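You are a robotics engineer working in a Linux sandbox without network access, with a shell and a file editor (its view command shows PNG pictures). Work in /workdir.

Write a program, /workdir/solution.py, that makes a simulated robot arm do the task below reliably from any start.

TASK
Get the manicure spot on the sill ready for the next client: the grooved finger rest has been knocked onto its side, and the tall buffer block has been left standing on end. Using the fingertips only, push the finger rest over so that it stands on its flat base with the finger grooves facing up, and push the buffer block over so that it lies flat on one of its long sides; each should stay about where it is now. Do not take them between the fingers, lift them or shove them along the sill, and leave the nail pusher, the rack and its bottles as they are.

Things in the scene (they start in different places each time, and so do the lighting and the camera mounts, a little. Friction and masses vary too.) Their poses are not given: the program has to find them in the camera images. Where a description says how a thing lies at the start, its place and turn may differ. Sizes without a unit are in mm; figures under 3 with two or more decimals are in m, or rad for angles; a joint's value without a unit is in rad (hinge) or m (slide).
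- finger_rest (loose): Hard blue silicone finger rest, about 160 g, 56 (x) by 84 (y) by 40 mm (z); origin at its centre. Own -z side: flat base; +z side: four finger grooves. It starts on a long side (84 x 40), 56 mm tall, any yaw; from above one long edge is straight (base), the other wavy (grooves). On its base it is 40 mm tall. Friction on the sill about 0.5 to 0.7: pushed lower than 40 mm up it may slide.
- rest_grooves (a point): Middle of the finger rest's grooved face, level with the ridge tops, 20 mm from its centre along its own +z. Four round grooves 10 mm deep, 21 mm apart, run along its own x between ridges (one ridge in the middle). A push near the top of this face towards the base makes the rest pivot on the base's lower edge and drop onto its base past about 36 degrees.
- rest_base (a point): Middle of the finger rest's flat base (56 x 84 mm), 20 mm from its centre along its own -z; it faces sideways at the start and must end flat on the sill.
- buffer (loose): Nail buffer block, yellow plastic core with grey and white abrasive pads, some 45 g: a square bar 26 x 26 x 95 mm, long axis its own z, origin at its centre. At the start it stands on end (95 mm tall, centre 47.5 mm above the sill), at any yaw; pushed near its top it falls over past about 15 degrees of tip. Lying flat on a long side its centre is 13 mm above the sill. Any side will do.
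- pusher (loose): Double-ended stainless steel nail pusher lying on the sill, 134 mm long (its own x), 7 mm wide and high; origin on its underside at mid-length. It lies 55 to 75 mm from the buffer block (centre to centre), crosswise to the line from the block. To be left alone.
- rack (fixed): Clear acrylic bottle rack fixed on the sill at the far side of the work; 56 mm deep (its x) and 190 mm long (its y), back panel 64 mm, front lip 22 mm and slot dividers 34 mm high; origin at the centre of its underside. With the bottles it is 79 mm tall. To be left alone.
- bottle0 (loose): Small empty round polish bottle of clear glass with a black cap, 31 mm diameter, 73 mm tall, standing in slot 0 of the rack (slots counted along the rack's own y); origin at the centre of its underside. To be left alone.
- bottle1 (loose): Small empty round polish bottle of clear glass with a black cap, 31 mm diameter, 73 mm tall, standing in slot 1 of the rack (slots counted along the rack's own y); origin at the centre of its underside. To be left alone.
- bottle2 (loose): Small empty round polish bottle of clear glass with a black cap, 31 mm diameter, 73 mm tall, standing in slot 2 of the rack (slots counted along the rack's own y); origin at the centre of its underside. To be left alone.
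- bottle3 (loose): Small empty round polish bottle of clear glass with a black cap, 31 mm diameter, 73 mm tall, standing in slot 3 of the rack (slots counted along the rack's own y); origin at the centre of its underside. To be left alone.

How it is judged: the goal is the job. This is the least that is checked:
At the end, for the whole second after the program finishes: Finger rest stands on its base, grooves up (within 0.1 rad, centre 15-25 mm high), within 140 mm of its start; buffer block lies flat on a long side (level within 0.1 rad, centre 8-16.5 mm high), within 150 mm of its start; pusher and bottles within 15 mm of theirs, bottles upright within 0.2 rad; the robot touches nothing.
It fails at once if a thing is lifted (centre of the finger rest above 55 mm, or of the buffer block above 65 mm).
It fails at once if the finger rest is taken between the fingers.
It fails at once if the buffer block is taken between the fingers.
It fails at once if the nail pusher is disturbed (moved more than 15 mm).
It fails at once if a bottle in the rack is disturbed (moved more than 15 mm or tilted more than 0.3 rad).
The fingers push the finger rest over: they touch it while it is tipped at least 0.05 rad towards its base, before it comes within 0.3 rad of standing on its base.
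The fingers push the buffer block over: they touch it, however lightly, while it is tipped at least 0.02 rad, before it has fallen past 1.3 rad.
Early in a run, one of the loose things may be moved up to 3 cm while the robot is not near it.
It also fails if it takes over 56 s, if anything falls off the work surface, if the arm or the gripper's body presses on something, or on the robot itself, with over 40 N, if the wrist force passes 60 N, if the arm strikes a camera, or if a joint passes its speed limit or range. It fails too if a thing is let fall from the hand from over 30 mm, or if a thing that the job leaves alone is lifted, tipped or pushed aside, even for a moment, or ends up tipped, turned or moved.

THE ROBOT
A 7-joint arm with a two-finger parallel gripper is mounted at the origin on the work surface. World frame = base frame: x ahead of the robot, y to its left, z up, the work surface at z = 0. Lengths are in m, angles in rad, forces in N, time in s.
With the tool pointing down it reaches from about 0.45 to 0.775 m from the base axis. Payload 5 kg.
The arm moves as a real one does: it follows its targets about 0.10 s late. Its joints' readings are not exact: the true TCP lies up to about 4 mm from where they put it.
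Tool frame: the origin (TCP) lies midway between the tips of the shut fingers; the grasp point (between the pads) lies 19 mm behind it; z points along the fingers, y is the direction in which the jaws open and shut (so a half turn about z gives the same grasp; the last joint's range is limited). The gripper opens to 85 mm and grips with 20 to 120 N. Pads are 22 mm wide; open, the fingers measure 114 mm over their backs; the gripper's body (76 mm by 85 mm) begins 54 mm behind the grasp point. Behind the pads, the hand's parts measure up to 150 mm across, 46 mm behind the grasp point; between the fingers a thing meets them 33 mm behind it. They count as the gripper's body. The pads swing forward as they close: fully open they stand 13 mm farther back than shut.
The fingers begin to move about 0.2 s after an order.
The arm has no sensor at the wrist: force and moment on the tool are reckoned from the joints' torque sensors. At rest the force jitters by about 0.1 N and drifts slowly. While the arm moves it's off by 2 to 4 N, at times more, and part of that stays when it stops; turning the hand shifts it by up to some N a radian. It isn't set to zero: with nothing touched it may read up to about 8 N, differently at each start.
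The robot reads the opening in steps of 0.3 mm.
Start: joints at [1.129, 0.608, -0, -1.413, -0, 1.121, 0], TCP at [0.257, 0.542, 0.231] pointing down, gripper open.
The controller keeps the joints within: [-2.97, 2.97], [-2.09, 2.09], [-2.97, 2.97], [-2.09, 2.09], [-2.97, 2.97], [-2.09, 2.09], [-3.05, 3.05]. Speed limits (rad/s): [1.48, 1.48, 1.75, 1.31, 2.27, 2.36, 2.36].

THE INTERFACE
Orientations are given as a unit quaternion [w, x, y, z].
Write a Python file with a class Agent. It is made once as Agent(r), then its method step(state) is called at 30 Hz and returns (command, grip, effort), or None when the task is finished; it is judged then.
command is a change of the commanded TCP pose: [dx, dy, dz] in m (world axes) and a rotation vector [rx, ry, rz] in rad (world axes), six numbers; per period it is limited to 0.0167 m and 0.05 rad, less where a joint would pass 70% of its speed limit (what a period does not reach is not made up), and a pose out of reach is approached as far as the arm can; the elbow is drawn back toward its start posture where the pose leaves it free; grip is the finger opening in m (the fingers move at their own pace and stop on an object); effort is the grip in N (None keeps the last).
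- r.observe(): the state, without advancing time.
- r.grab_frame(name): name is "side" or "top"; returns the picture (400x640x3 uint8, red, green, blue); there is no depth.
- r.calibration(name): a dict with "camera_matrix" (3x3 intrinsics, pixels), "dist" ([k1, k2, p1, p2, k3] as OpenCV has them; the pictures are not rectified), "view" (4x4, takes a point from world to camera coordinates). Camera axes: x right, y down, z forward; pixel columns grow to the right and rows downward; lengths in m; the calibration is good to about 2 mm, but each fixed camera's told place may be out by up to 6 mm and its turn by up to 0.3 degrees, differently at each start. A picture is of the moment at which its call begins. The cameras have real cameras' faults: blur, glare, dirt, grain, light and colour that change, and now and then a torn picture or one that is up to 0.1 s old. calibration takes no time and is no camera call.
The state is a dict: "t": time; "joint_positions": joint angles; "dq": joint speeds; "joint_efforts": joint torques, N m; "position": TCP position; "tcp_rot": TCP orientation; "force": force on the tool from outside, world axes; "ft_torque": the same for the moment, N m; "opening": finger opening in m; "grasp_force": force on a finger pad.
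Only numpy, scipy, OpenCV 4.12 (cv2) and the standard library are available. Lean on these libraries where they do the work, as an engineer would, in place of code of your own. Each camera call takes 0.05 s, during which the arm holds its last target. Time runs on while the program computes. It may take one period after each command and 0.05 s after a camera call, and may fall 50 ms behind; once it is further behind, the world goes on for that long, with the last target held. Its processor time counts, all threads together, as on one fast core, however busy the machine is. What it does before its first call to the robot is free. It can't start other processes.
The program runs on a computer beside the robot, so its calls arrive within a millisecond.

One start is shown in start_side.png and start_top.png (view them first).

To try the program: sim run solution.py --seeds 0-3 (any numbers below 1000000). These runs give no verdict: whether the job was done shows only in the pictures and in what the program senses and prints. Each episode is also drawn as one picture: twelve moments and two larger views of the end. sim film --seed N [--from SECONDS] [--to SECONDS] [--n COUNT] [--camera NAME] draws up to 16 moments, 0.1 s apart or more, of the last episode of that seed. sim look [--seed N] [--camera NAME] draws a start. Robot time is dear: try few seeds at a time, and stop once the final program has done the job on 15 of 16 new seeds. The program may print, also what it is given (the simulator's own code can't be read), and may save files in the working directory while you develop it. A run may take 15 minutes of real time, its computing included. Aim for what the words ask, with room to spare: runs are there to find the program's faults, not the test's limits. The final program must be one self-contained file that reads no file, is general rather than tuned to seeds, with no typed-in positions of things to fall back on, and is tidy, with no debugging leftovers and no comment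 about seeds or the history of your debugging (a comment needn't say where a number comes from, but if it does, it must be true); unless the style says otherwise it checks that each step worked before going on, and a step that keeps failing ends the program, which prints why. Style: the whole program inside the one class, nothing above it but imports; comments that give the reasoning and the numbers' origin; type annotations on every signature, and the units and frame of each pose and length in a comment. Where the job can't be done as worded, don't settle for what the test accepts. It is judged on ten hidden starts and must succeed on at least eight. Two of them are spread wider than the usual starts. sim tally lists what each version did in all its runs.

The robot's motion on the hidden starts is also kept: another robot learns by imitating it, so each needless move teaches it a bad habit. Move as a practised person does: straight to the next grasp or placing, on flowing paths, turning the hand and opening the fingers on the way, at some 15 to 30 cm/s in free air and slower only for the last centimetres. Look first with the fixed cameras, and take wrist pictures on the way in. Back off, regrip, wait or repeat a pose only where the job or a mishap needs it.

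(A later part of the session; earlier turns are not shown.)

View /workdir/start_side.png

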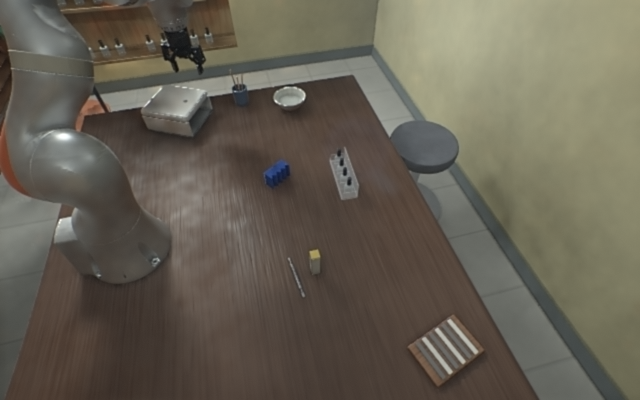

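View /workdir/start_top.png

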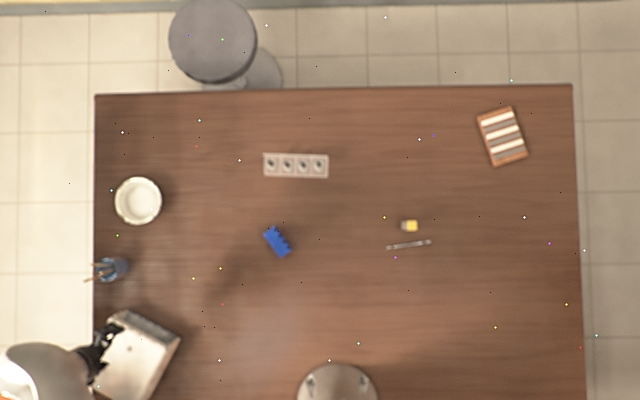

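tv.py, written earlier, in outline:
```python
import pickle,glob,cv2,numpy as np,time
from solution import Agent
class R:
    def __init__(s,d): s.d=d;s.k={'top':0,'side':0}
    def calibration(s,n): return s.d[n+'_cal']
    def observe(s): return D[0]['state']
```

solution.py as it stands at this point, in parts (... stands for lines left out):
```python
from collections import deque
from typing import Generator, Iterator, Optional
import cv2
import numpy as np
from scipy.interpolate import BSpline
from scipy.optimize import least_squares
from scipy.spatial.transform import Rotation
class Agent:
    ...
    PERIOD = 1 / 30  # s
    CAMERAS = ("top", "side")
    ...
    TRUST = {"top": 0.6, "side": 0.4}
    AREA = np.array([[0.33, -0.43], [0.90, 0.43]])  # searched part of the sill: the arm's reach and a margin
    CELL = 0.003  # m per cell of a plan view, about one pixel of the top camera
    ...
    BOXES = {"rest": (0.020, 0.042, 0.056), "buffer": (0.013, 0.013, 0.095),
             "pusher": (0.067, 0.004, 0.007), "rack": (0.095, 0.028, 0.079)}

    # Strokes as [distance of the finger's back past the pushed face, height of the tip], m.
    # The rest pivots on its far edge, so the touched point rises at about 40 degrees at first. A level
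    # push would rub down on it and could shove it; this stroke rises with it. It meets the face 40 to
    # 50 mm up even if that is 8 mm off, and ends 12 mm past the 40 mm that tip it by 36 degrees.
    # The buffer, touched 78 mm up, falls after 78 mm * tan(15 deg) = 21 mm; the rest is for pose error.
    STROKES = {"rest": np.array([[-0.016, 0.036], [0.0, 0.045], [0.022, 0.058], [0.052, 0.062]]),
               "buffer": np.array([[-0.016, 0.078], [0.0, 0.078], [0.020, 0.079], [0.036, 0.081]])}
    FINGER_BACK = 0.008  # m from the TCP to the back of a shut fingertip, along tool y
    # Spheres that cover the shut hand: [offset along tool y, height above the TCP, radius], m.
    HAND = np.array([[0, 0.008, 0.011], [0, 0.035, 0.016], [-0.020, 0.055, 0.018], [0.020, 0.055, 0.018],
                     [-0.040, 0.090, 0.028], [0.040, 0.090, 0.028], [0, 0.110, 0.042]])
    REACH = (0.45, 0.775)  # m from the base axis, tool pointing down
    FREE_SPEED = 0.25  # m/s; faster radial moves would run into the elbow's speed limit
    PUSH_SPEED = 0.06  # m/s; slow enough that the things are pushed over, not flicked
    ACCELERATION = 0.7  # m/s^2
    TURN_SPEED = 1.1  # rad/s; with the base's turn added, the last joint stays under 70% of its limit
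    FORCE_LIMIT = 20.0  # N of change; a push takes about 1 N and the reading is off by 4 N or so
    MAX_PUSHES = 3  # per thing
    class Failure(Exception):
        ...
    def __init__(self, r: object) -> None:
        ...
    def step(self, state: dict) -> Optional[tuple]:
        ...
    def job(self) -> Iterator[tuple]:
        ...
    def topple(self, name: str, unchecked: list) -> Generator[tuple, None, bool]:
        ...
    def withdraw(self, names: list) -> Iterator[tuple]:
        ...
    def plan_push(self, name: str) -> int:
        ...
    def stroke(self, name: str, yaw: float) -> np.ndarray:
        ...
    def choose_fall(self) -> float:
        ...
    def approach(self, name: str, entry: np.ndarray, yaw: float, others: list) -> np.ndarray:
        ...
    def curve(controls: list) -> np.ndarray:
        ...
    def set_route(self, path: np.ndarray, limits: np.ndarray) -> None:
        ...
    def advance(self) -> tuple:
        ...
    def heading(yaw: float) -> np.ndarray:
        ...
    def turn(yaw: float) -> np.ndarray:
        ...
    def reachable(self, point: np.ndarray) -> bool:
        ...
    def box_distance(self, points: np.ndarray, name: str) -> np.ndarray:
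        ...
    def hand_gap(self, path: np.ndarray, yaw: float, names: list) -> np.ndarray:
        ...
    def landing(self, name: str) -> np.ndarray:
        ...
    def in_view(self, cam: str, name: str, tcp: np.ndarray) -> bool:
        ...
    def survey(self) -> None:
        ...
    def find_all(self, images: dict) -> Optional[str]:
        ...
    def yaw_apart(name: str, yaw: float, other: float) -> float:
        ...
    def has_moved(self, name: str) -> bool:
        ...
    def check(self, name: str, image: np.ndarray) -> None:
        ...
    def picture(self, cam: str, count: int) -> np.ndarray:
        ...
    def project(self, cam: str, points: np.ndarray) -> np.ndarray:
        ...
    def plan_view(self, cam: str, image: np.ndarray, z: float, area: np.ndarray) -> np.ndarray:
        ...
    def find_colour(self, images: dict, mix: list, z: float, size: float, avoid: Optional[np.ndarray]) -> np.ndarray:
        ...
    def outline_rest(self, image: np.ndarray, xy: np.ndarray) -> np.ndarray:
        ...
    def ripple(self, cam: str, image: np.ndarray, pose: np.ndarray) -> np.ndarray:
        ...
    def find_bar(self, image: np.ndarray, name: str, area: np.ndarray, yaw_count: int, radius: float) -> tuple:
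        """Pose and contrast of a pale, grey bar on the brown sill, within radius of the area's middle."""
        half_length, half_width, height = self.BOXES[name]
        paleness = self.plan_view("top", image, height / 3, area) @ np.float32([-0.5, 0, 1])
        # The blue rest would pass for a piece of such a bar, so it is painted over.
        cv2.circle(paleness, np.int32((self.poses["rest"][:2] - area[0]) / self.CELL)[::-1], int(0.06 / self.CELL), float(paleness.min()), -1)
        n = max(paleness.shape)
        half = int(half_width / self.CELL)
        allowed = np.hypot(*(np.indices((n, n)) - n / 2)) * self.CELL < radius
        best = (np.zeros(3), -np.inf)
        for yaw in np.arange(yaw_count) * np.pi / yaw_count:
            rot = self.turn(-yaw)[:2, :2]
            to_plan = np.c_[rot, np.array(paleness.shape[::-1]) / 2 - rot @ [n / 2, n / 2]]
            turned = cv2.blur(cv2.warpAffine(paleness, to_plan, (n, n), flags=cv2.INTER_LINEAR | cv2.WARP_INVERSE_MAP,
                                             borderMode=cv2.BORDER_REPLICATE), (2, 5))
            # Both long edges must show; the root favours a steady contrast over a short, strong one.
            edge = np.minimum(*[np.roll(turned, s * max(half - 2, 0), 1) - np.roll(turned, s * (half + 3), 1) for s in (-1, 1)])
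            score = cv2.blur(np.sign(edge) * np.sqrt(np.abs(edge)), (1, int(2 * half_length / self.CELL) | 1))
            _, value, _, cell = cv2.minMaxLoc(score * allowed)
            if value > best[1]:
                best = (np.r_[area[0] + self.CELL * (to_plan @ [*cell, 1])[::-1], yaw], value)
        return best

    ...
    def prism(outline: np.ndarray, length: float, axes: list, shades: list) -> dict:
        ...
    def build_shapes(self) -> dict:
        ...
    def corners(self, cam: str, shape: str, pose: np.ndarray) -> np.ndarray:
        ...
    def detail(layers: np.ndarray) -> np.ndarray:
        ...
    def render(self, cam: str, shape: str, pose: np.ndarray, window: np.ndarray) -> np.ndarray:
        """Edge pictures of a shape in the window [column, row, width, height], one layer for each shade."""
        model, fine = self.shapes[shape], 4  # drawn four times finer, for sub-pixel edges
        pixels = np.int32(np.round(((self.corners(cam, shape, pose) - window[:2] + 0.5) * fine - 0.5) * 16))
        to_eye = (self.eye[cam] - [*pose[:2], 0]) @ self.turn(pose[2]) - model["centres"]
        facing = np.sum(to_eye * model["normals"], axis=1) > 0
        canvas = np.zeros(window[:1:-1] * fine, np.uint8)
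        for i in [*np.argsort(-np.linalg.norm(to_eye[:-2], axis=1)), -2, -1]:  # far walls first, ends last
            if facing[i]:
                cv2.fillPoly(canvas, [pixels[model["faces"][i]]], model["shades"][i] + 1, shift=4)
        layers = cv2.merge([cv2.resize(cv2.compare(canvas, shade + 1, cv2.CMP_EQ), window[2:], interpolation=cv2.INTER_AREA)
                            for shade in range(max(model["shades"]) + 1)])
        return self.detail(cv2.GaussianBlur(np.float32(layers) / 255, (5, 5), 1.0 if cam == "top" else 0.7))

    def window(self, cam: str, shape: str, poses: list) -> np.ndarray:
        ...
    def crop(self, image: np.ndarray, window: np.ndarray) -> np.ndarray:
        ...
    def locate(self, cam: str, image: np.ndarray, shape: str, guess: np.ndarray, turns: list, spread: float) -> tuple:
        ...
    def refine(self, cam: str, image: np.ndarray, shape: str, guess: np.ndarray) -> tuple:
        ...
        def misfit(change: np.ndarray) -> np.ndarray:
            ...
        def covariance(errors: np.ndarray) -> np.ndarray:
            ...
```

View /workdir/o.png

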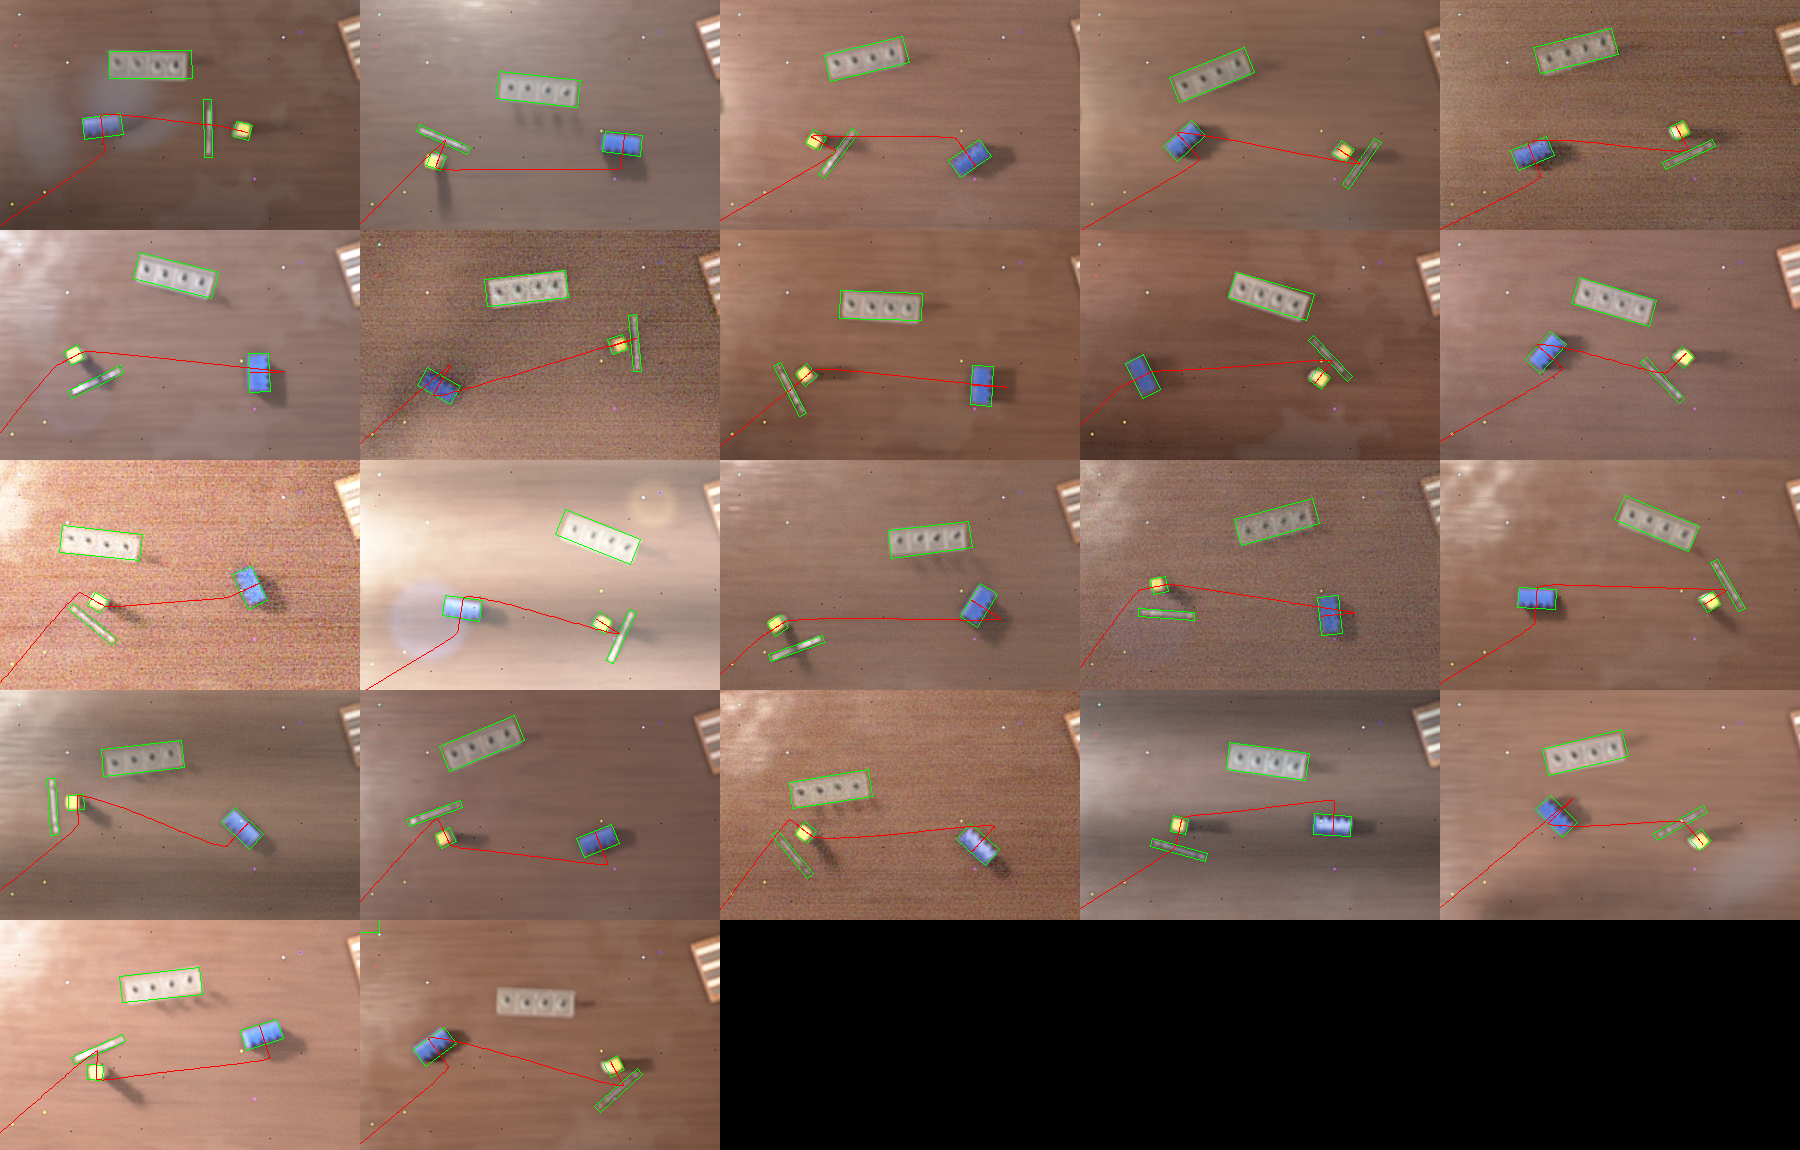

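```bash
cd /workdir; python3 - <<'E'
s=open('solution.py').read()
s=s.replace("borderMode=cv2.BORDER_REPLICATE), (2, 5))","borderValue=float(np.median(paleness[::8, ::8]))), (2, 5))")
s=s.replace("[[-0.016, 0.036], [0.0, 0.045], [0.022, 0.058], [0.052, 0.062]]","[[-0.016, 0.035], [0.0, 0.044], [0.022, 0.057], [0.052, 0.061]]")
open('solution.py','w').write(s)
E
cat > rec_tail.py <<'E'

import pickle, os, time
_A=Agent
class _R:
    def __init__(s,r): s.r=r; s.frames=[]
    def calibration(s,n): return s.r.calibration(n)
    def observe(s): return s.r.observe()
    def grab_frame(s,n):
        t=s.r.observe()['t']; f=s.r.grab_frame(n); s.frames.append((n,t,f)); return f
class Agent(_A):
    def __init__(s,r):
        s.log=[];s.ev=[];super().__init__(_R(r))
    def locate(s,cam,image,shape,guess,*a):
        o=super().locate(cam,image,shape,guess,*a); s.ev.append((s.state['t'],cam,shape,guess.copy(),o[0].copy(),o[1])); return o
    def check(s,name,image):
        s.ev.append((s.state['t'],'check',name,image.astype(np.uint8),s.poses[name].copy(),s.fall_yaw[name])); return super().check(name,image)
    def step(s,st):
        o=super().step(st); s.log.append((dict(st),s.target.copy(),s.yaw))
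        if o is None:
            k=time.strftime('%H%M%S')+os.urandom(1).hex();print('rec',k)
            end={c:s.r.r.grab_frame(c) for c in s.CAMERAS}
            pickle.dump(dict(log=s.log,ev=s.ev,frames=s.r.frames,cal=s.cal,poses=s.poses,fall=s.fall_yaw,end=end,scores=s.scores),open(f'rec/{k}.pkl','wb'))
        return o
E
mkdir -p rec; cat solution.py rec_tail.py > dev.py; sim run dev.py --seeds 0-3
```

```text
seed 0: ran (9.96 s, 0.06 s of it while the program computed)
  peaks (forces smoothed over 0.04 s; joint_speed as a share of its limit): {'wrist_N': 3.7, 'joint_speed': 0.57}
  printed:
    Done: the rest stands on its base and the buffer lies flat.
    rec 0619533b
seed 1: ran (10.47 s)
  peaks (forces smoothed over 0.04 s; joint_speed as a share of its limit): {'wrist_N': 4.1, 'joint_speed': 0.35}
  printed:
    Done: the rest stands on its base and the buffer lies flat.
    rec 06195524
seed 2: ran (10.33 s, 0.05 s of it while the program computed)
  peaks (forces smoothed over 0.04 s; joint_speed as a share of its limit): {'wrist_N': 4.12, 'joint_speed': 0.58}
  printed:
    Done: the rest stands on its base and the buffer lies flat.
    rec 061953b1
seed 3: ran (10.42 s, 0.08 s of it while the program computed)
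  peaks (forces smoothed over 0.04 s; joint_speed as a share of its limit): {'wrist_N': 4.15, 'joint_speed': 0.6}
  printed:
    Done: the rest stands on its base and the buffer lies flat.
    rec 06195563
seed 0 drawn, picture: /workdir/pics/film_26_0.png
seed 1 drawn, picture: /workdir/pics/film_26_1.png
seed 2 drawn, picture: /workdir/pics/film_26_2.png
seed 3 drawn, picture: /workdir/pics/film_26_3.png
4 run
```

View /workdir/pics/film_26_0.png

```bash
cd /workdir; cat > ends.py <<'E'
import pickle,glob,cv2,numpy as np,sys
from solution import Agent
np.set_printoptions(precision=3,suppress=True,linewidth=200)
def load(f):
    d=pickle.load(open(f,'rb'))
    class R:
        def calibration(s,n): return d['cal'][n]
        def observe(s): return d['log'][0][0]
    a=Agent(R());a.poses=dict(d['poses']);a.fall_yaw=d['fall'];a.scores=d['scores'];return d,a
if __name__=='__main__':
  rows=[]
  for f in sorted(glob.glob('rec/*'))[-int(sys.argv[1]):]:
    d,a=load(f);T=[]
    def crop(im,c,p,h=32):
        uv=a.project(c,np.array([[*p[:2],.02]]))[0]
        return cv2.resize(cv2.getRectSubPix(im,(2*h,2*h),tuple(uv)),(200,200),interpolation=cv2.INTER_CUBIC)
    first={c:[x[2] for x in d['frames'] if x[0]==c][0] for c in a.CAMERAS}
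    for n in('rest','buffer'):
        p=a.landing(n)
        ck=[e for e in d['ev'] if e[1]=='check' and e[2]==n]
        T+=[crop(first['top'],'top',p),crop(ck[-1][3],'top',p),crop(d['end']['side'],'side',p)]
    T+=[cv2.resize(x[2][120:320,200:400],(200,200)) for x in d['frames'][6:] if x[0]=='side'][:2]
    T=np.hstack(T);cv2.putText(T,f[4:-4],(2,14),0,.5,(255,255,255));rows.append(T)
  cv2.imwrite('e.png',np.vstack(rows)[...,::-1])
E
python3 ends.py 4; sim tally; python3 - <<'E'
import pickle,glob,numpy as np
np.set_printoptions(precision=1,suppress=True,linewidth=200)
d=pickle.load(open(sorted(glob.glob('/workdir/rec/*'))[-1],'rb'))
L=d['log'];t=np.array([l[0]['t'] for l in L]);P=np.array([l[0]['position'] for l in L]);C=np.array([l[1] for l in L])
for i in range(1,len(L),3): print(f'{t[i]:.2f}',P[i]*1e3,(C[i]-P[i])*1e3,round(np.linalg.norm(P[i]-P[i-1])/(t[i]-t[i-1])*100),L[i][0]['force'],round(L[i][0]['opening']*1e3),round(L[i][2],2))
E
```

View /workdir/e.png

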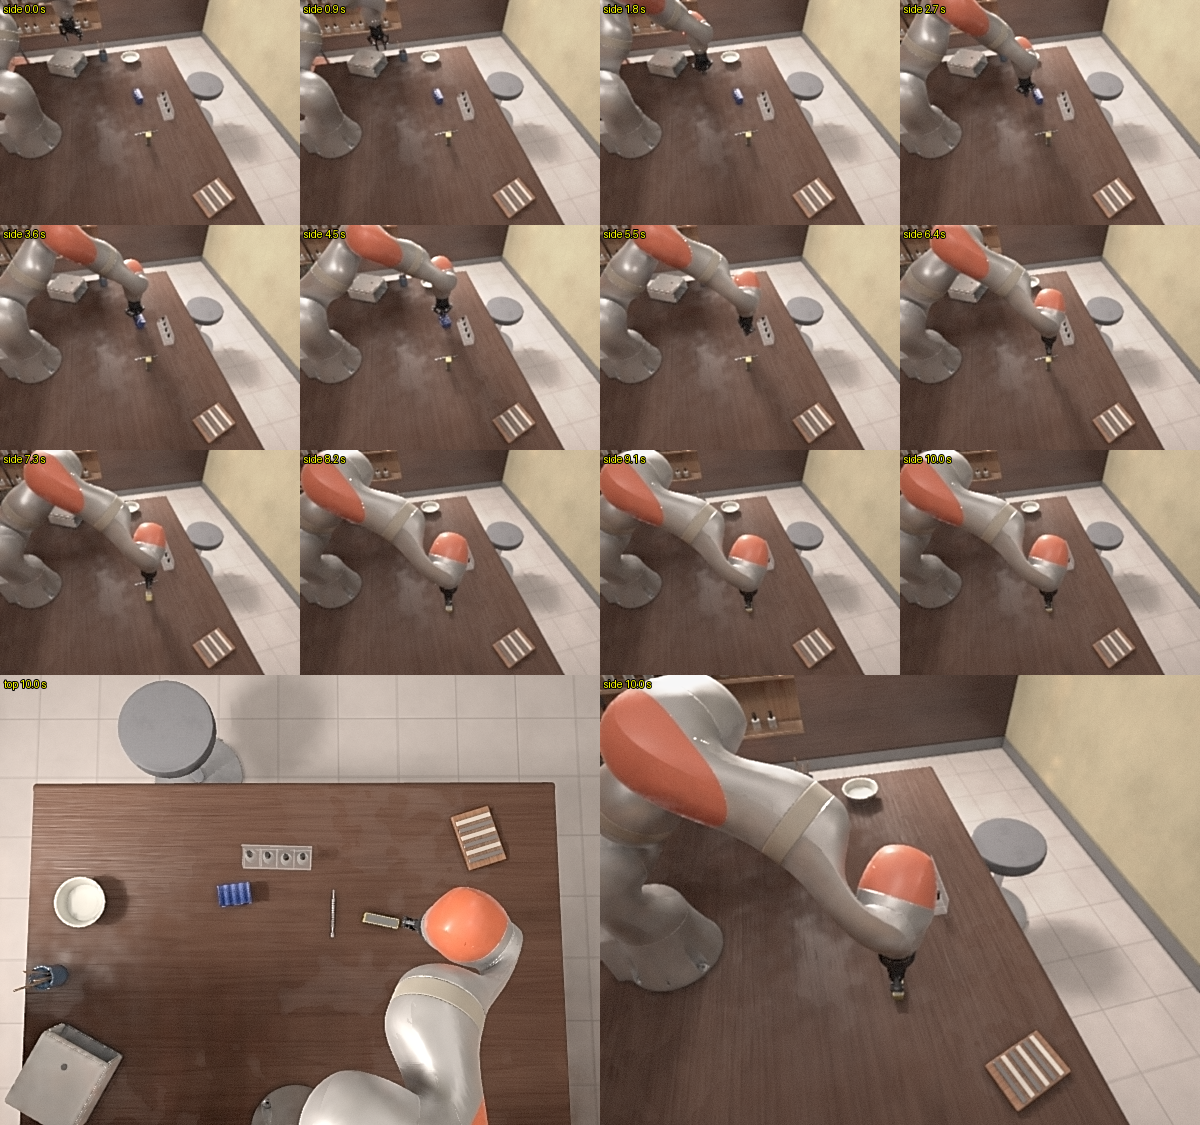

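```text
version 1, probe.py: 1 runs, on seeds 0; peak wrist force 0 N, highest fall 0 mm, largest shift of a thing to be left alone 0 mm
version 2, probe.py: 15 runs, on seeds 1-15; peak wrist force 0 N, highest fall 0 mm, largest shift of a thing to be left alone 0 mm
version 3, probe2.py: 6 runs, on seeds 16-21; peak wrist force 0 N, highest fall 0 mm, largest shift of a thing to be left alone 0 mm
version 4, dev.py: 4 runs, on seeds 0-3; peak wrist force 4 N, highest fall 16 mm, largest shift of a thing to be left alone 0 mm
The program as it stands hasn't run.
0.42 [256.5 542.4 231.3] [ 0.8 -1.2 -0.5] 0 [1.4 1.2 1.9] 86 1.15
0.52 [257.1 541.5 230.9] [ 4.7 -6.7 -2.7] 2 [-0.3 -0.1  1. ] 86 1.23
0.62 [260.6 536.5 228.8] [  9.4 -13.5  -5.5] 9 [0.3 0.8 0.6] 82 1.34
0.72 [267.8 526.2 224.6] [ 14.1 -20.4  -8.3] 16 [ 0.5  1.  -0.8] 69 1.45
0.82 [278.7 510.6 218.2] [ 16.7 -24.3  -9.9] 22 [1.1 1.4 0.4] 54 1.56
0.92 [291.9 491.7 210.5] [ 16.8 -25.  -10.3] 25 [ 1.3  1.6 -0.3] 39 1.67
1.02 [305.2 472.2 202.4] [ 16.4 -25.2 -10.5] 25 [-0.2  0.8 -0.9] 23 1.78
1.12 [318.2 452.6 194.2] [ 16.1 -25.4 -10.7] 25 [ 2.3  1.5 -0.1] 7 1.89
1.22 [331.  432.8 185.8] [ 15.8 -25.5 -10.8] 25 [ 1.2  1.  -0.3] 0 2.0
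1.32 [343.6 412.9 177.4] [ 15.6 -25.5 -10.9] 25 [-0.2  0.6  0.7] 0 2.11
1.42 [356.  392.9 168.8] [ 15.5 -25.6 -11. ] 25 [ 0.1  1.3 -0.6] 0 2.22
1.52 [368.2 372.9 160.2] [ 15.3 -25.7 -11.1] 25 [ 0.7 -0.6 -0. ] 0 2.33
1.62 [380.4 352.9 151.5] [ 15.2 -25.7 -11.1] 25 [-0.3  1.1 -0.3] 0 2.44
1.72 [392.5 332.8 142.8] [ 15.2 -25.7 -11.1] 25 [-0.4  1.5  1.5] 0 2.53
1.82 [404.5 312.7 134.1] [ 15.2 -25.8 -11. ] 25 [-0.1  0.5  0.1] 0 2.59
1.92 [416.5 292.6 125.4] [ 15.3 -25.8 -10.8] 25 [ 0.2 -0.2 -0.6] 0 2.61
2.02 [428.7 272.4 117. ] [ 15.4 -25.9 -10.4] 25 [-0.3  1.6  0.5] 0 2.63
2.12 [440.8 252.2 108.9] [ 15.7 -26.   -9.9] 25 [-0.1 -0.8  0.4] 0 2.63
2.22 [453.2 232.  101. ] [ 16.  -26.1  -9.1] 25 [-0.3  3.2  0.6] 0 2.64
2.37 [468.5 206.8  92.4] [ 13.8 -21.4  -5.9] 13 [-0.9  1.9  0.1] 0 2.64
2.47 [479.  190.9  87.9] [ 15.  -22.2  -3.5] 22 [ 0.2  0.5 -0.3] 0 2.64
2.57 [490.8 173.4  85.1] [ 11.6 -15.3  -2.2] 20 [-0.8 -0.9  0.7] 0 2.64
2.67 [500.1 161.1  83.3] [ 7.2 -7.  -2.2] 13 [-0.3 -0.6 -1.6] 0 2.64
2.77 [505.9 155.3  81.6] [ 3.9  2.4 -2.5] 6 [ 0.6 -1.2  0.9] 0 2.64
2.87 [509.1 156.8  79.7] [ 5.5  9.7 -1.6] 5 [-0.3 -2.1  1.1] 0 2.64
2.97 [513.2 164.   78.3] [ 4.4  8.1 -0.3] 9 [ 0.7 -0.3 -1.2] 0 2.64
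3.07 [516.7 170.4  78. ] [3.8 6.9 0. ] 7 [-0.6  0.2  0.1] 0 2.64
3.17 [519.7 175.8  78. ] [3.7 6.7 0.1] 6 [ 0.3 -1.6  0.8] 0 2.64
3.27 [522.6 181.1  78.1] [3.7 6.7 0.2] 6 [-0.7 -1.4 -0.7] 0 2.64
3.37 [525.5 186.3  78.3] [3.7 6.7 0.3] 6 [-0.1 -0.5 -1.7] 0 2.64
3.47 [528.4 191.6  78.5] [3.7 6.7 0.5] 6 [ 0.8 -0.4 -0.1] 0 2.64
3.57 [531.2 196.9  78.9] [3.7 6.7 0.7] 6 [-0.8  0.3 -0.1] 0 2.64
3.67 [534.1 202.1  79.5] [3.7 6.7 0.8] 6 [-1.7 -1.4 -0.8] 0 2.64
3.77 [537.  207.3  80.1] [3.7 6.7 0.9] 6 [ 0.5  0.4 -0.6] 0 2.64
3.87 [539.9 212.5  80.8] [3.3 2.4 0.4] 6 [-0.6 -0.1 -0.8] 0 2.6
3.97 [542.4 214.6  81.1] [ 2.2 -7.3 -0.8] 2 [ 0.3  3.2 -0.1] 0 2.5
4.07 [544.2 209.3  80.5] [  1.1 -16.6  -2. ] 8 [-0.6  2.1  1.1] 0 2.39
4.17 [545.1 196.7  78.9] [  0.1 -25.5  -3.1] 15 [1.1 3.4 0.5] 0 2.3
4.27 [545.2 177.2  76.5] [ -0.5 -30.8  -3.7] 22 [ 0.9  1.6 -1.1] 0 2.25
4.37 [545.  153.3  73.6] [ -0.3 -31.7  -3.8] 25 [-0.1  0.9  1. ] 0 2.23
4.47 [544.9 128.5  70.6] [  0.  -31.7  -3.8] 25 [0.9 1.5 0.2] 0 2.21
4.57 [545.1 103.7  67.6] [  0.2 -31.7  -3.8] 25 [ 0.3  1.3 -0.2] 0 2.21
4.67 [545.4  78.8  64.7] [  0.4 -31.7  -3.8] 25 [ 0.9  0.9 -0.7] 0 2.21
4.77 [545.9  54.   61.7] [  0.6 -31.7  -3.7] 25 [-0.7  1.9  1.2] 0 2.2
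4.92 [546.5  26.4  58.5] [  0.7 -28.9  -3.4] 16 [0.8 2.1 0. ] 0 2.2
5.02 [547.1   4.2  55.9] [  0.7 -31.6  -3.7] 24 [ 1.4  1.1 -0.1] 0 2.2
5.12 [547.8 -20.4  53. ] [  0.6 -31.7  -3.6] 25 [ 1.   1.4 -0.5] 0 2.2
5.22 [548.4 -45.3  50.2] [  0.5 -31.8  -3.6] 25 [ 1.2  0.9 -1. ] 0 2.2
5.32 [548.9 -70.1  47.4] [  0.3 -31.8  -3.4] 25 [ 1.5 -0.1  1.3] 0 2.2
5.57 [ 549.2 -101.6   44. ] [  0.3 -24.5  -2.1] 9 [0.6 5.5 1.4] 0 2.21
5.67 [ 549.6 -119.8   42.4] [  0.3 -24.7  -1.1] 21 [-0.1  1.3  0.9] 0 2.21
5.77 [ 549.8 -139.3   41.5] [  0.6 -16.4   1.2] 18 [ 0.7 -0.9 -0.1] 0 2.21
5.87 [ 550.2 -152.6   42.3] [ 2.7 -6.6  2. ] 11 [ 0.8 -0.1 -1.3] 0 2.21
5.97 [ 552.3 -158.2   43.9] [6.4 3.6 1.1] 4 [ 0.2 -0.7  0.4] 0 2.21
6.07 [ 557.1 -155.9   44.8] [ 8.2  8.8 -0.2] 8 [ 0.2 -1.6  0.7] 0 2.21
6.17 [ 563.5 -149.1   44.7] [ 5.   2.7 -1.6] 9 [1.  0.4 2.2] 0 2.21
6.27 [ 567.6 -146.7   43.5] [ 0.3 -5.9 -3.8] 3 [1.1 1.5 1.1] 0 2.21
6.37 [ 568.1 -150.8   40.7] [-5.7 -7.  -4.7] 7 [0.9 1.5 0.8] 0 2.21
6.47 [ 563.8 -156.3   37. ] [-9.3 -7.3 -2. ] 9 [ 3.   1.8 -0.2] 0 2.21
6.57 [ 556.6 -162.    35.3] [-6.2 -4.7  1.6] 9 [0.2 1.  0.4] 0 2.21
6.67 [ 551.5 -165.8   36.3] [-5.3 -4.   3.5] 6 [1.  0.2 0.9] 0 2.21
6.77 [ 547.3 -169.    39. ] [-5.3 -4.   3.8] 6 [1.7 0.5 0.1] 0 2.21
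6.87 [ 543.2 -172.1   42. ] [-5.4 -4.   3.8] 6 [1.7 1.  0.3] 0 2.21
6.97 [ 539.1 -175.2   45. ] [-5.4 -4.   3.8] 6 [0.9 1.7 0.2] 0 2.21
7.07 [ 534.8 -178.3   48. ] [-5.4 -4.   3.8] 6 [1.5 0.1 0.2] 0 2.21
7.17 [ 530.6 -181.4   50.9] [-5.7 -4.2  3.1] 6 [ 1.6  0.5 -0.1] 0 2.21
7.27 [ 526.2 -184.6   53.4] [-5.9 -4.3  2.4] 6 [-0.1 -0.  -0.1] 0 2.21
7.37 [ 521.7 -188.    55.3] [-6.  -4.4  2. ] 6 [1.3 0.6 0. ] 0 2.21
7.47 [ 517.  -191.5   56.9] [-6.  -4.5  1.6] 6 [ 1.4  0.2 -1.1] 0 2.21
7.57 [ 512.3 -195.    58.1] [-6.1 -4.5  1.4] 6 [ 2.5 -0.6  0.2] 0 2.21
7.67 [ 507.6 -198.5   59.2] [-6.1 -4.5  1.2] 6 [2.2 2.  1.7] 0 2.21
7.77 [ 502.8 -202.    60.2] [-6.2 -4.6  1.4] 6 [ 0.6  0.8 -1.8] 0 2.21
7.87 [ 497.9 -205.6   61.4] [-6.4 -4.8  7.6] 6 [ 2.3  1.1 -1. ] 0 2.21
7.97 [ 492.8 -209.3   67.1] [-4.7 -3.7 18. ] 10 [ 1.3  0.3 -3.2] 0 2.21
8.07 [ 489.  -212.2   80.7] [-2.7 -2.1 20.3] 16 [-0.3 -0.2 -1.6] 0 2.21
8.17 [ 486.9 -214.1   96.6] [-5.4 -5.1 15.7] 15 [ 1.2 -0.7 -0.3] 0 2.21
8.27 [ 482.9 -217.9  109.1] [-11.7 -12.   12.4] 14 [3.4 1.7 0.9] 0 2.21
8.37 [ 474.1 -227.2  118.9] [-18.6 -19.4   8.4] 18 [1.7 2.5 0.4] 0 2.21
8.47 [ 460.  -242.1  125.6] [-18.4 -19.1   3.8] 23 [1.  0.8 0.3] 0 2.21
8.57 [ 445.6 -257.3  128.8] [-12.8 -13.3   1.2] 19 [ 1.6  1.7 -0.3] 0 2.21
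8.67 [ 435.5 -267.9  129.8] [-6.3 -6.5  0.2] 12 [-0.8  0.1 -0. ] 0 2.21
8.77 [ 430.3 -273.3  130. ] [-2.7 -2.7  0. ] 6 [ 1.2  0.3 -0.5] 0 2.21
8.87 [ 428.  -275.7  130. ] [-0.3 -0.3 -0. ] 2 [ 0.5  0.7 -0.9] 0 2.21
```

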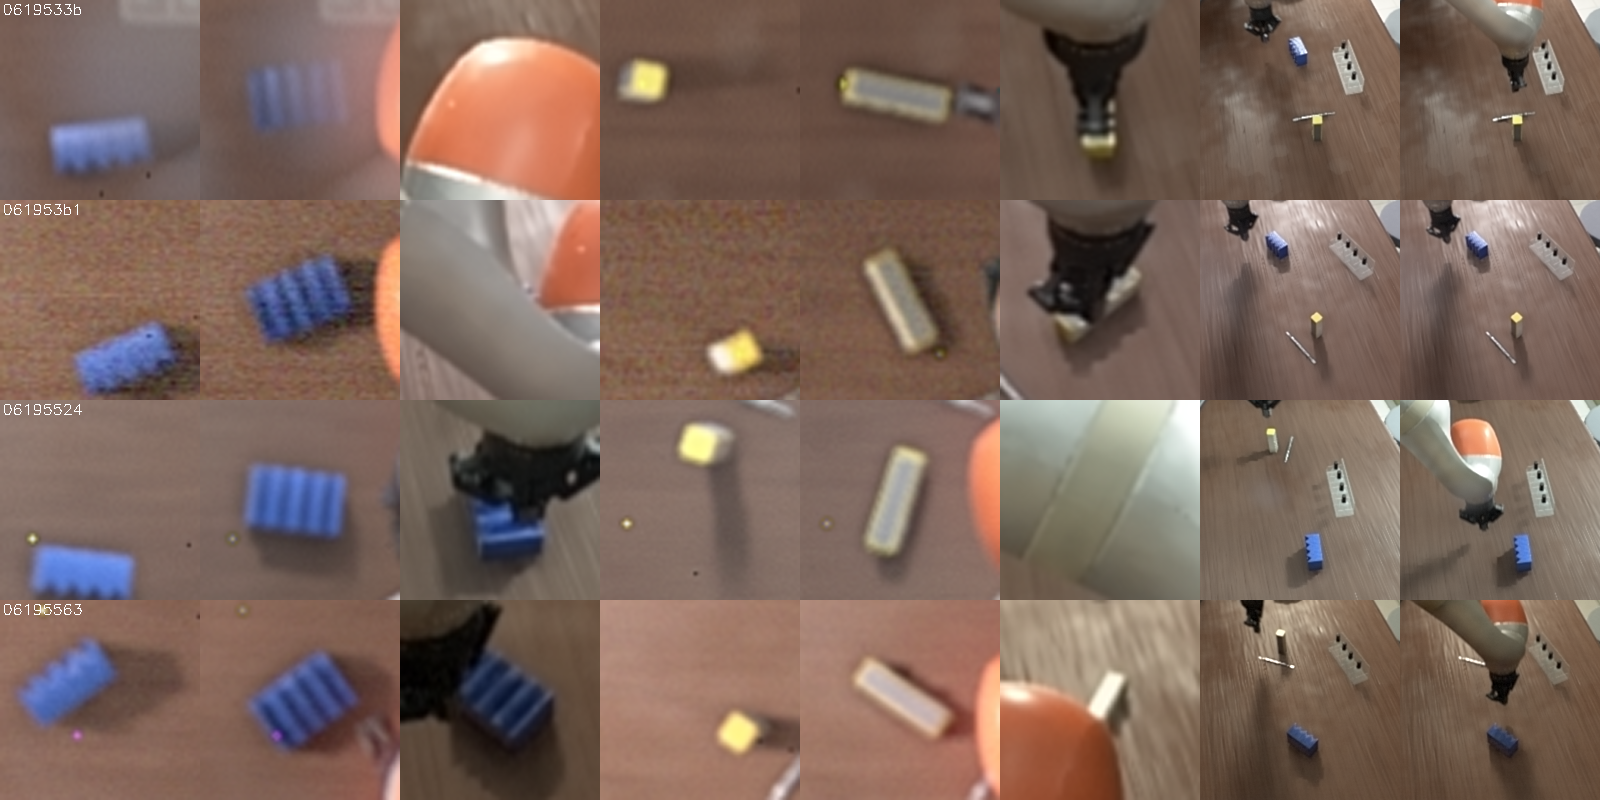

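```bash
cd /workdir; cat > t2.py <<'E'
from tv import *
import solution,re
src=open('solution.py').read()
def mk(b1,b2,k=9):
    ns={};exec(src.replace('(5, 5), 1.0 if cam == "top" else 0.7',f'(7, 7), {b1} if cam == "top" else {b2}').replace('(9, 9)',f'({k},{k})'),ns);return ns['Agent']
for b in ((.8,.5),(1,.7),(1.3,.9),(1.6,1.1)):
    A=mk(*b);S=[];Y=[]
    for d in D:
        a=A(R(d));L=[];o=a.locate
        a.locate=lambda *x:(L.append(o(*x)),L[-1])[1]
        a.survey();S.append([l[1] for l in L[:4]]);Y.append(a.yaw_apart('buffer',L[2][0][2],L[3][0][2])*57.3)
    print(b,np.mean(S,0),np.round(Y).astype(int))
for i in (2,15,18,20,7):
    a=Agent(R(D[i]));a.survey()
    for c in a.CAMERAS:
        im=a.picture(c,3);p=a.poses['buffer']+a.offsets['buffer',c];out=[]
        for chroma in (0,1):
          I=im if not chroma else np.dstack([im[...,1]-im[...,2],im[...,0]-im[...,1],0*im[...,0]])
          print(i,c,chroma,' '.join('%d:%.2f'%(o[0][2]*57.3,o[1]) for o in [a.refine(c,I,'buffer',np.r_[p[:2],y]) for y in np.arange(6)*np.pi/12]))
E
OPENBLAS_NUM_THREADS=1 python3 t2.py; python3 - <<'E'
import sys;sys.path.insert(0,'/workdir')
from ends import *
for f in sorted(glob.glob('/workdir/rec/*')):
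    d,a=load(f);print(f)
    for e in d['ev']:
        if e[1]!='check': print('  ',round(e[0],2),e[1],e[2],e[4],round(e[5],2))
        else:
            im=np.float32(e[3]);n=e[2]
            F=a.locate('top',im,'fallen '+n,a.landing(n),[0],.02);S=a.locate('top',im,n,a.poses[n],[0],.012)
            print('   check',n,F[0]-a.landing(n),round(F[1],2),'standing',round(S[1],2))
E
```

```text
(0.8, 0.5) [1.853 1.56  2.455 1.861] [  0  10 -14   1   1   4  -4  -3   0   2  -4  -4  -1  -1   0 -11   6   1  -5  -1 -45   0]
(1, 0.7) [2.142 1.741 2.712 2.054] [  1   8 -12   0   1   0  -3  -3   1   2  -3  -4  -1   1   1 -10   2  -6  -9  -1 -44   1]
(1.3, 0.9) [2.483 1.859 2.897 2.124] [  1   3 -12   0   0  -2  -3  -5   1   2   0  -4  -2   0   0 -10   1  -5 -10  -1  19   1]
(1.6, 1.1) [2.617 1.967 2.893 2.176] [  3   6 -10   1   0  -4  -4  -6  -1   3   1  -4  -4  -1  -1 -10  -2  -3 -13   0  17   1]
2 top 0 -3:1.32 16:1.11 37:1.65 52:2.49 57:2.65 66:2.27
2 top 1 -4:1.33 16:1.09 36:1.58 51:2.41 57:2.61 67:2.20
2 side 0 -1:1.24 9:0.98 26:0.92 49:1.17 63:1.55 70:1.44
2 side 1 -3:0.70 12:0.49 30:0.55 51:0.61 57:0.81 68:0.81
15 top 0 0:2.51 7:2.37 19:1.69 43:0.85 67:1.15 80:1.78
15 top 1 1:2.61 7:2.44 19:1.65 44:0.87 67:1.23 84:2.13
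15 side 0 0:1.72 12:1.74 19:1.65 42:1.20 66:1.31 80:1.58
15 side 1 -1:1.25 17:1.25 22:1.25 43:1.13 63:1.18 75:1.23
18 top 0 -7:2.69 5:1.70 32:1.01 52:1.45 67:2.33 76:2.68
18 top 1 -5:2.07 5:1.52 32:0.98 52:1.30 66:1.93 75:2.33
18 side 0 -7:1.92 5:1.66 25:1.08 53:1.28 72:1.78 78:2.07
18 side 1 0:0.44 15:0.43 25:0.40 46:0.38 64:0.43 72:0.46
20 top 0 -3:0.90 24:0.69 30:1.01 41:0.97 57:0.98 72:0.96
20 top 1 -4:0.88 25:0.65 30:1.03 42:0.98 57:0.98 72:0.97
20 side 0 5:1.43 10:1.36 23:1.33 36:1.20 62:1.07 72:1.13
20 side 1 5:1.37 13:1.36 25:1.31 39:1.20 62:1.15 73:1.21
7 top 0 4:1.24 23:1.77 36:2.32 40:2.39 50:1.98 69:1.14
7 top 1 3:1.09 23:1.75 35:2.25 41:2.23 51:1.88 70:1.10
7 side 0 3:0.84 19:0.91 37:1.14 42:1.20 55:1.06 70:0.94
7 side 1 1:0.71 16:0.74 32:0.71 45:0.78 60:0.79 67:0.78
/workdir/rec/0619533b.pkl
   0.0 top rest [0.598 0.164 0.127] 1.97
   0.0 side rest [0.591 0.16  0.117] 2.0
   0.0 top buffer [ 0.585 -0.178  1.333] 4.2
   0.0 side buffer [ 0.576 -0.182  1.318] 1.4
   2.39 side rest [0.591 0.159 0.115] 2.08
   check rest [0.003 0.006 0.   ] 1.53 standing 0.15
   5.89 side buffer [ 0.577 -0.181  1.334] 1.43
   check buffer [0.006 0.003 0.026] 2.1 standing 1.06
/workdir/rec/061953b1.pkl
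   0.0 top rest [0.526 0.188 0.403] 1.7
   0.0 side rest [0.524 0.191 0.393] 1.43
   0.0 top buffer [ 0.588 -0.177  0.491] 3.58
   0.0 side buffer [ 0.586 -0.173  0.473] 2.71
   2.22 side rest [0.539 0.202 0.388] 1.45
   2.22 side rest [0.538 0.201 0.389] 1.47
   check rest [ 0.002 -0.003  0.016] 1.64 standing 0.24
   6.2 side buffer [ 0.587 -0.173  0.467] 2.23
   check buffer [ 0.    -0.003  0.002] 1.52 standing 0.19
/workdir/rec/06195524.pkl
   0.0 top rest [ 0.54  -0.216  6.145] 2.56
   0.0 side rest [ 0.543 -0.229  6.126] 2.55
   0.0 top buffer [0.507 0.247 1.251] 3.25
   0.0 side buffer [0.512 0.231 1.194] 2.65
   2.1 side buffer [0.512 0.231 1.287] 2.78
   check buffer [-0.001  0.006  0.031] 2.83 standing 0.51
   5.47 side rest [ 0.566 -0.239  6.129] 2.29
   5.47 side rest [ 0.567 -0.239  6.129] 2.27
   5.67 side rest [ 0.566 -0.239  6.125] 2.28
   check rest [-0.001  0.004  0.   ] 2.68 standing 0.27
/workdir/rec/06195563.pkl
   0.0 top rest [ 0.496 -0.184  3.774] 2.02
   0.0 side rest [ 0.497 -0.179  3.769] 1.32
   0.0 top buffer [0.533 0.202 1.02 ] 2.58
   0.0 side buffer [0.534 0.199 1.221] 1.45
   2.25 side buffer [0.534 0.198 1.071] 1.44
   check buffer [ 0.002 -0.003 -0.048] 1.96 standing 0.5
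   5.32 side rest [ 0.518 -0.188  3.782] 0.98
   5.32 side rest [ 0.518 -0.188  3.78 ] 1.0
   5.45 side rest [ 0.518 -0.188  3.783] 0.99
   check rest [-0.001 -0.004  0.007] 2.26 standing 0.21
```

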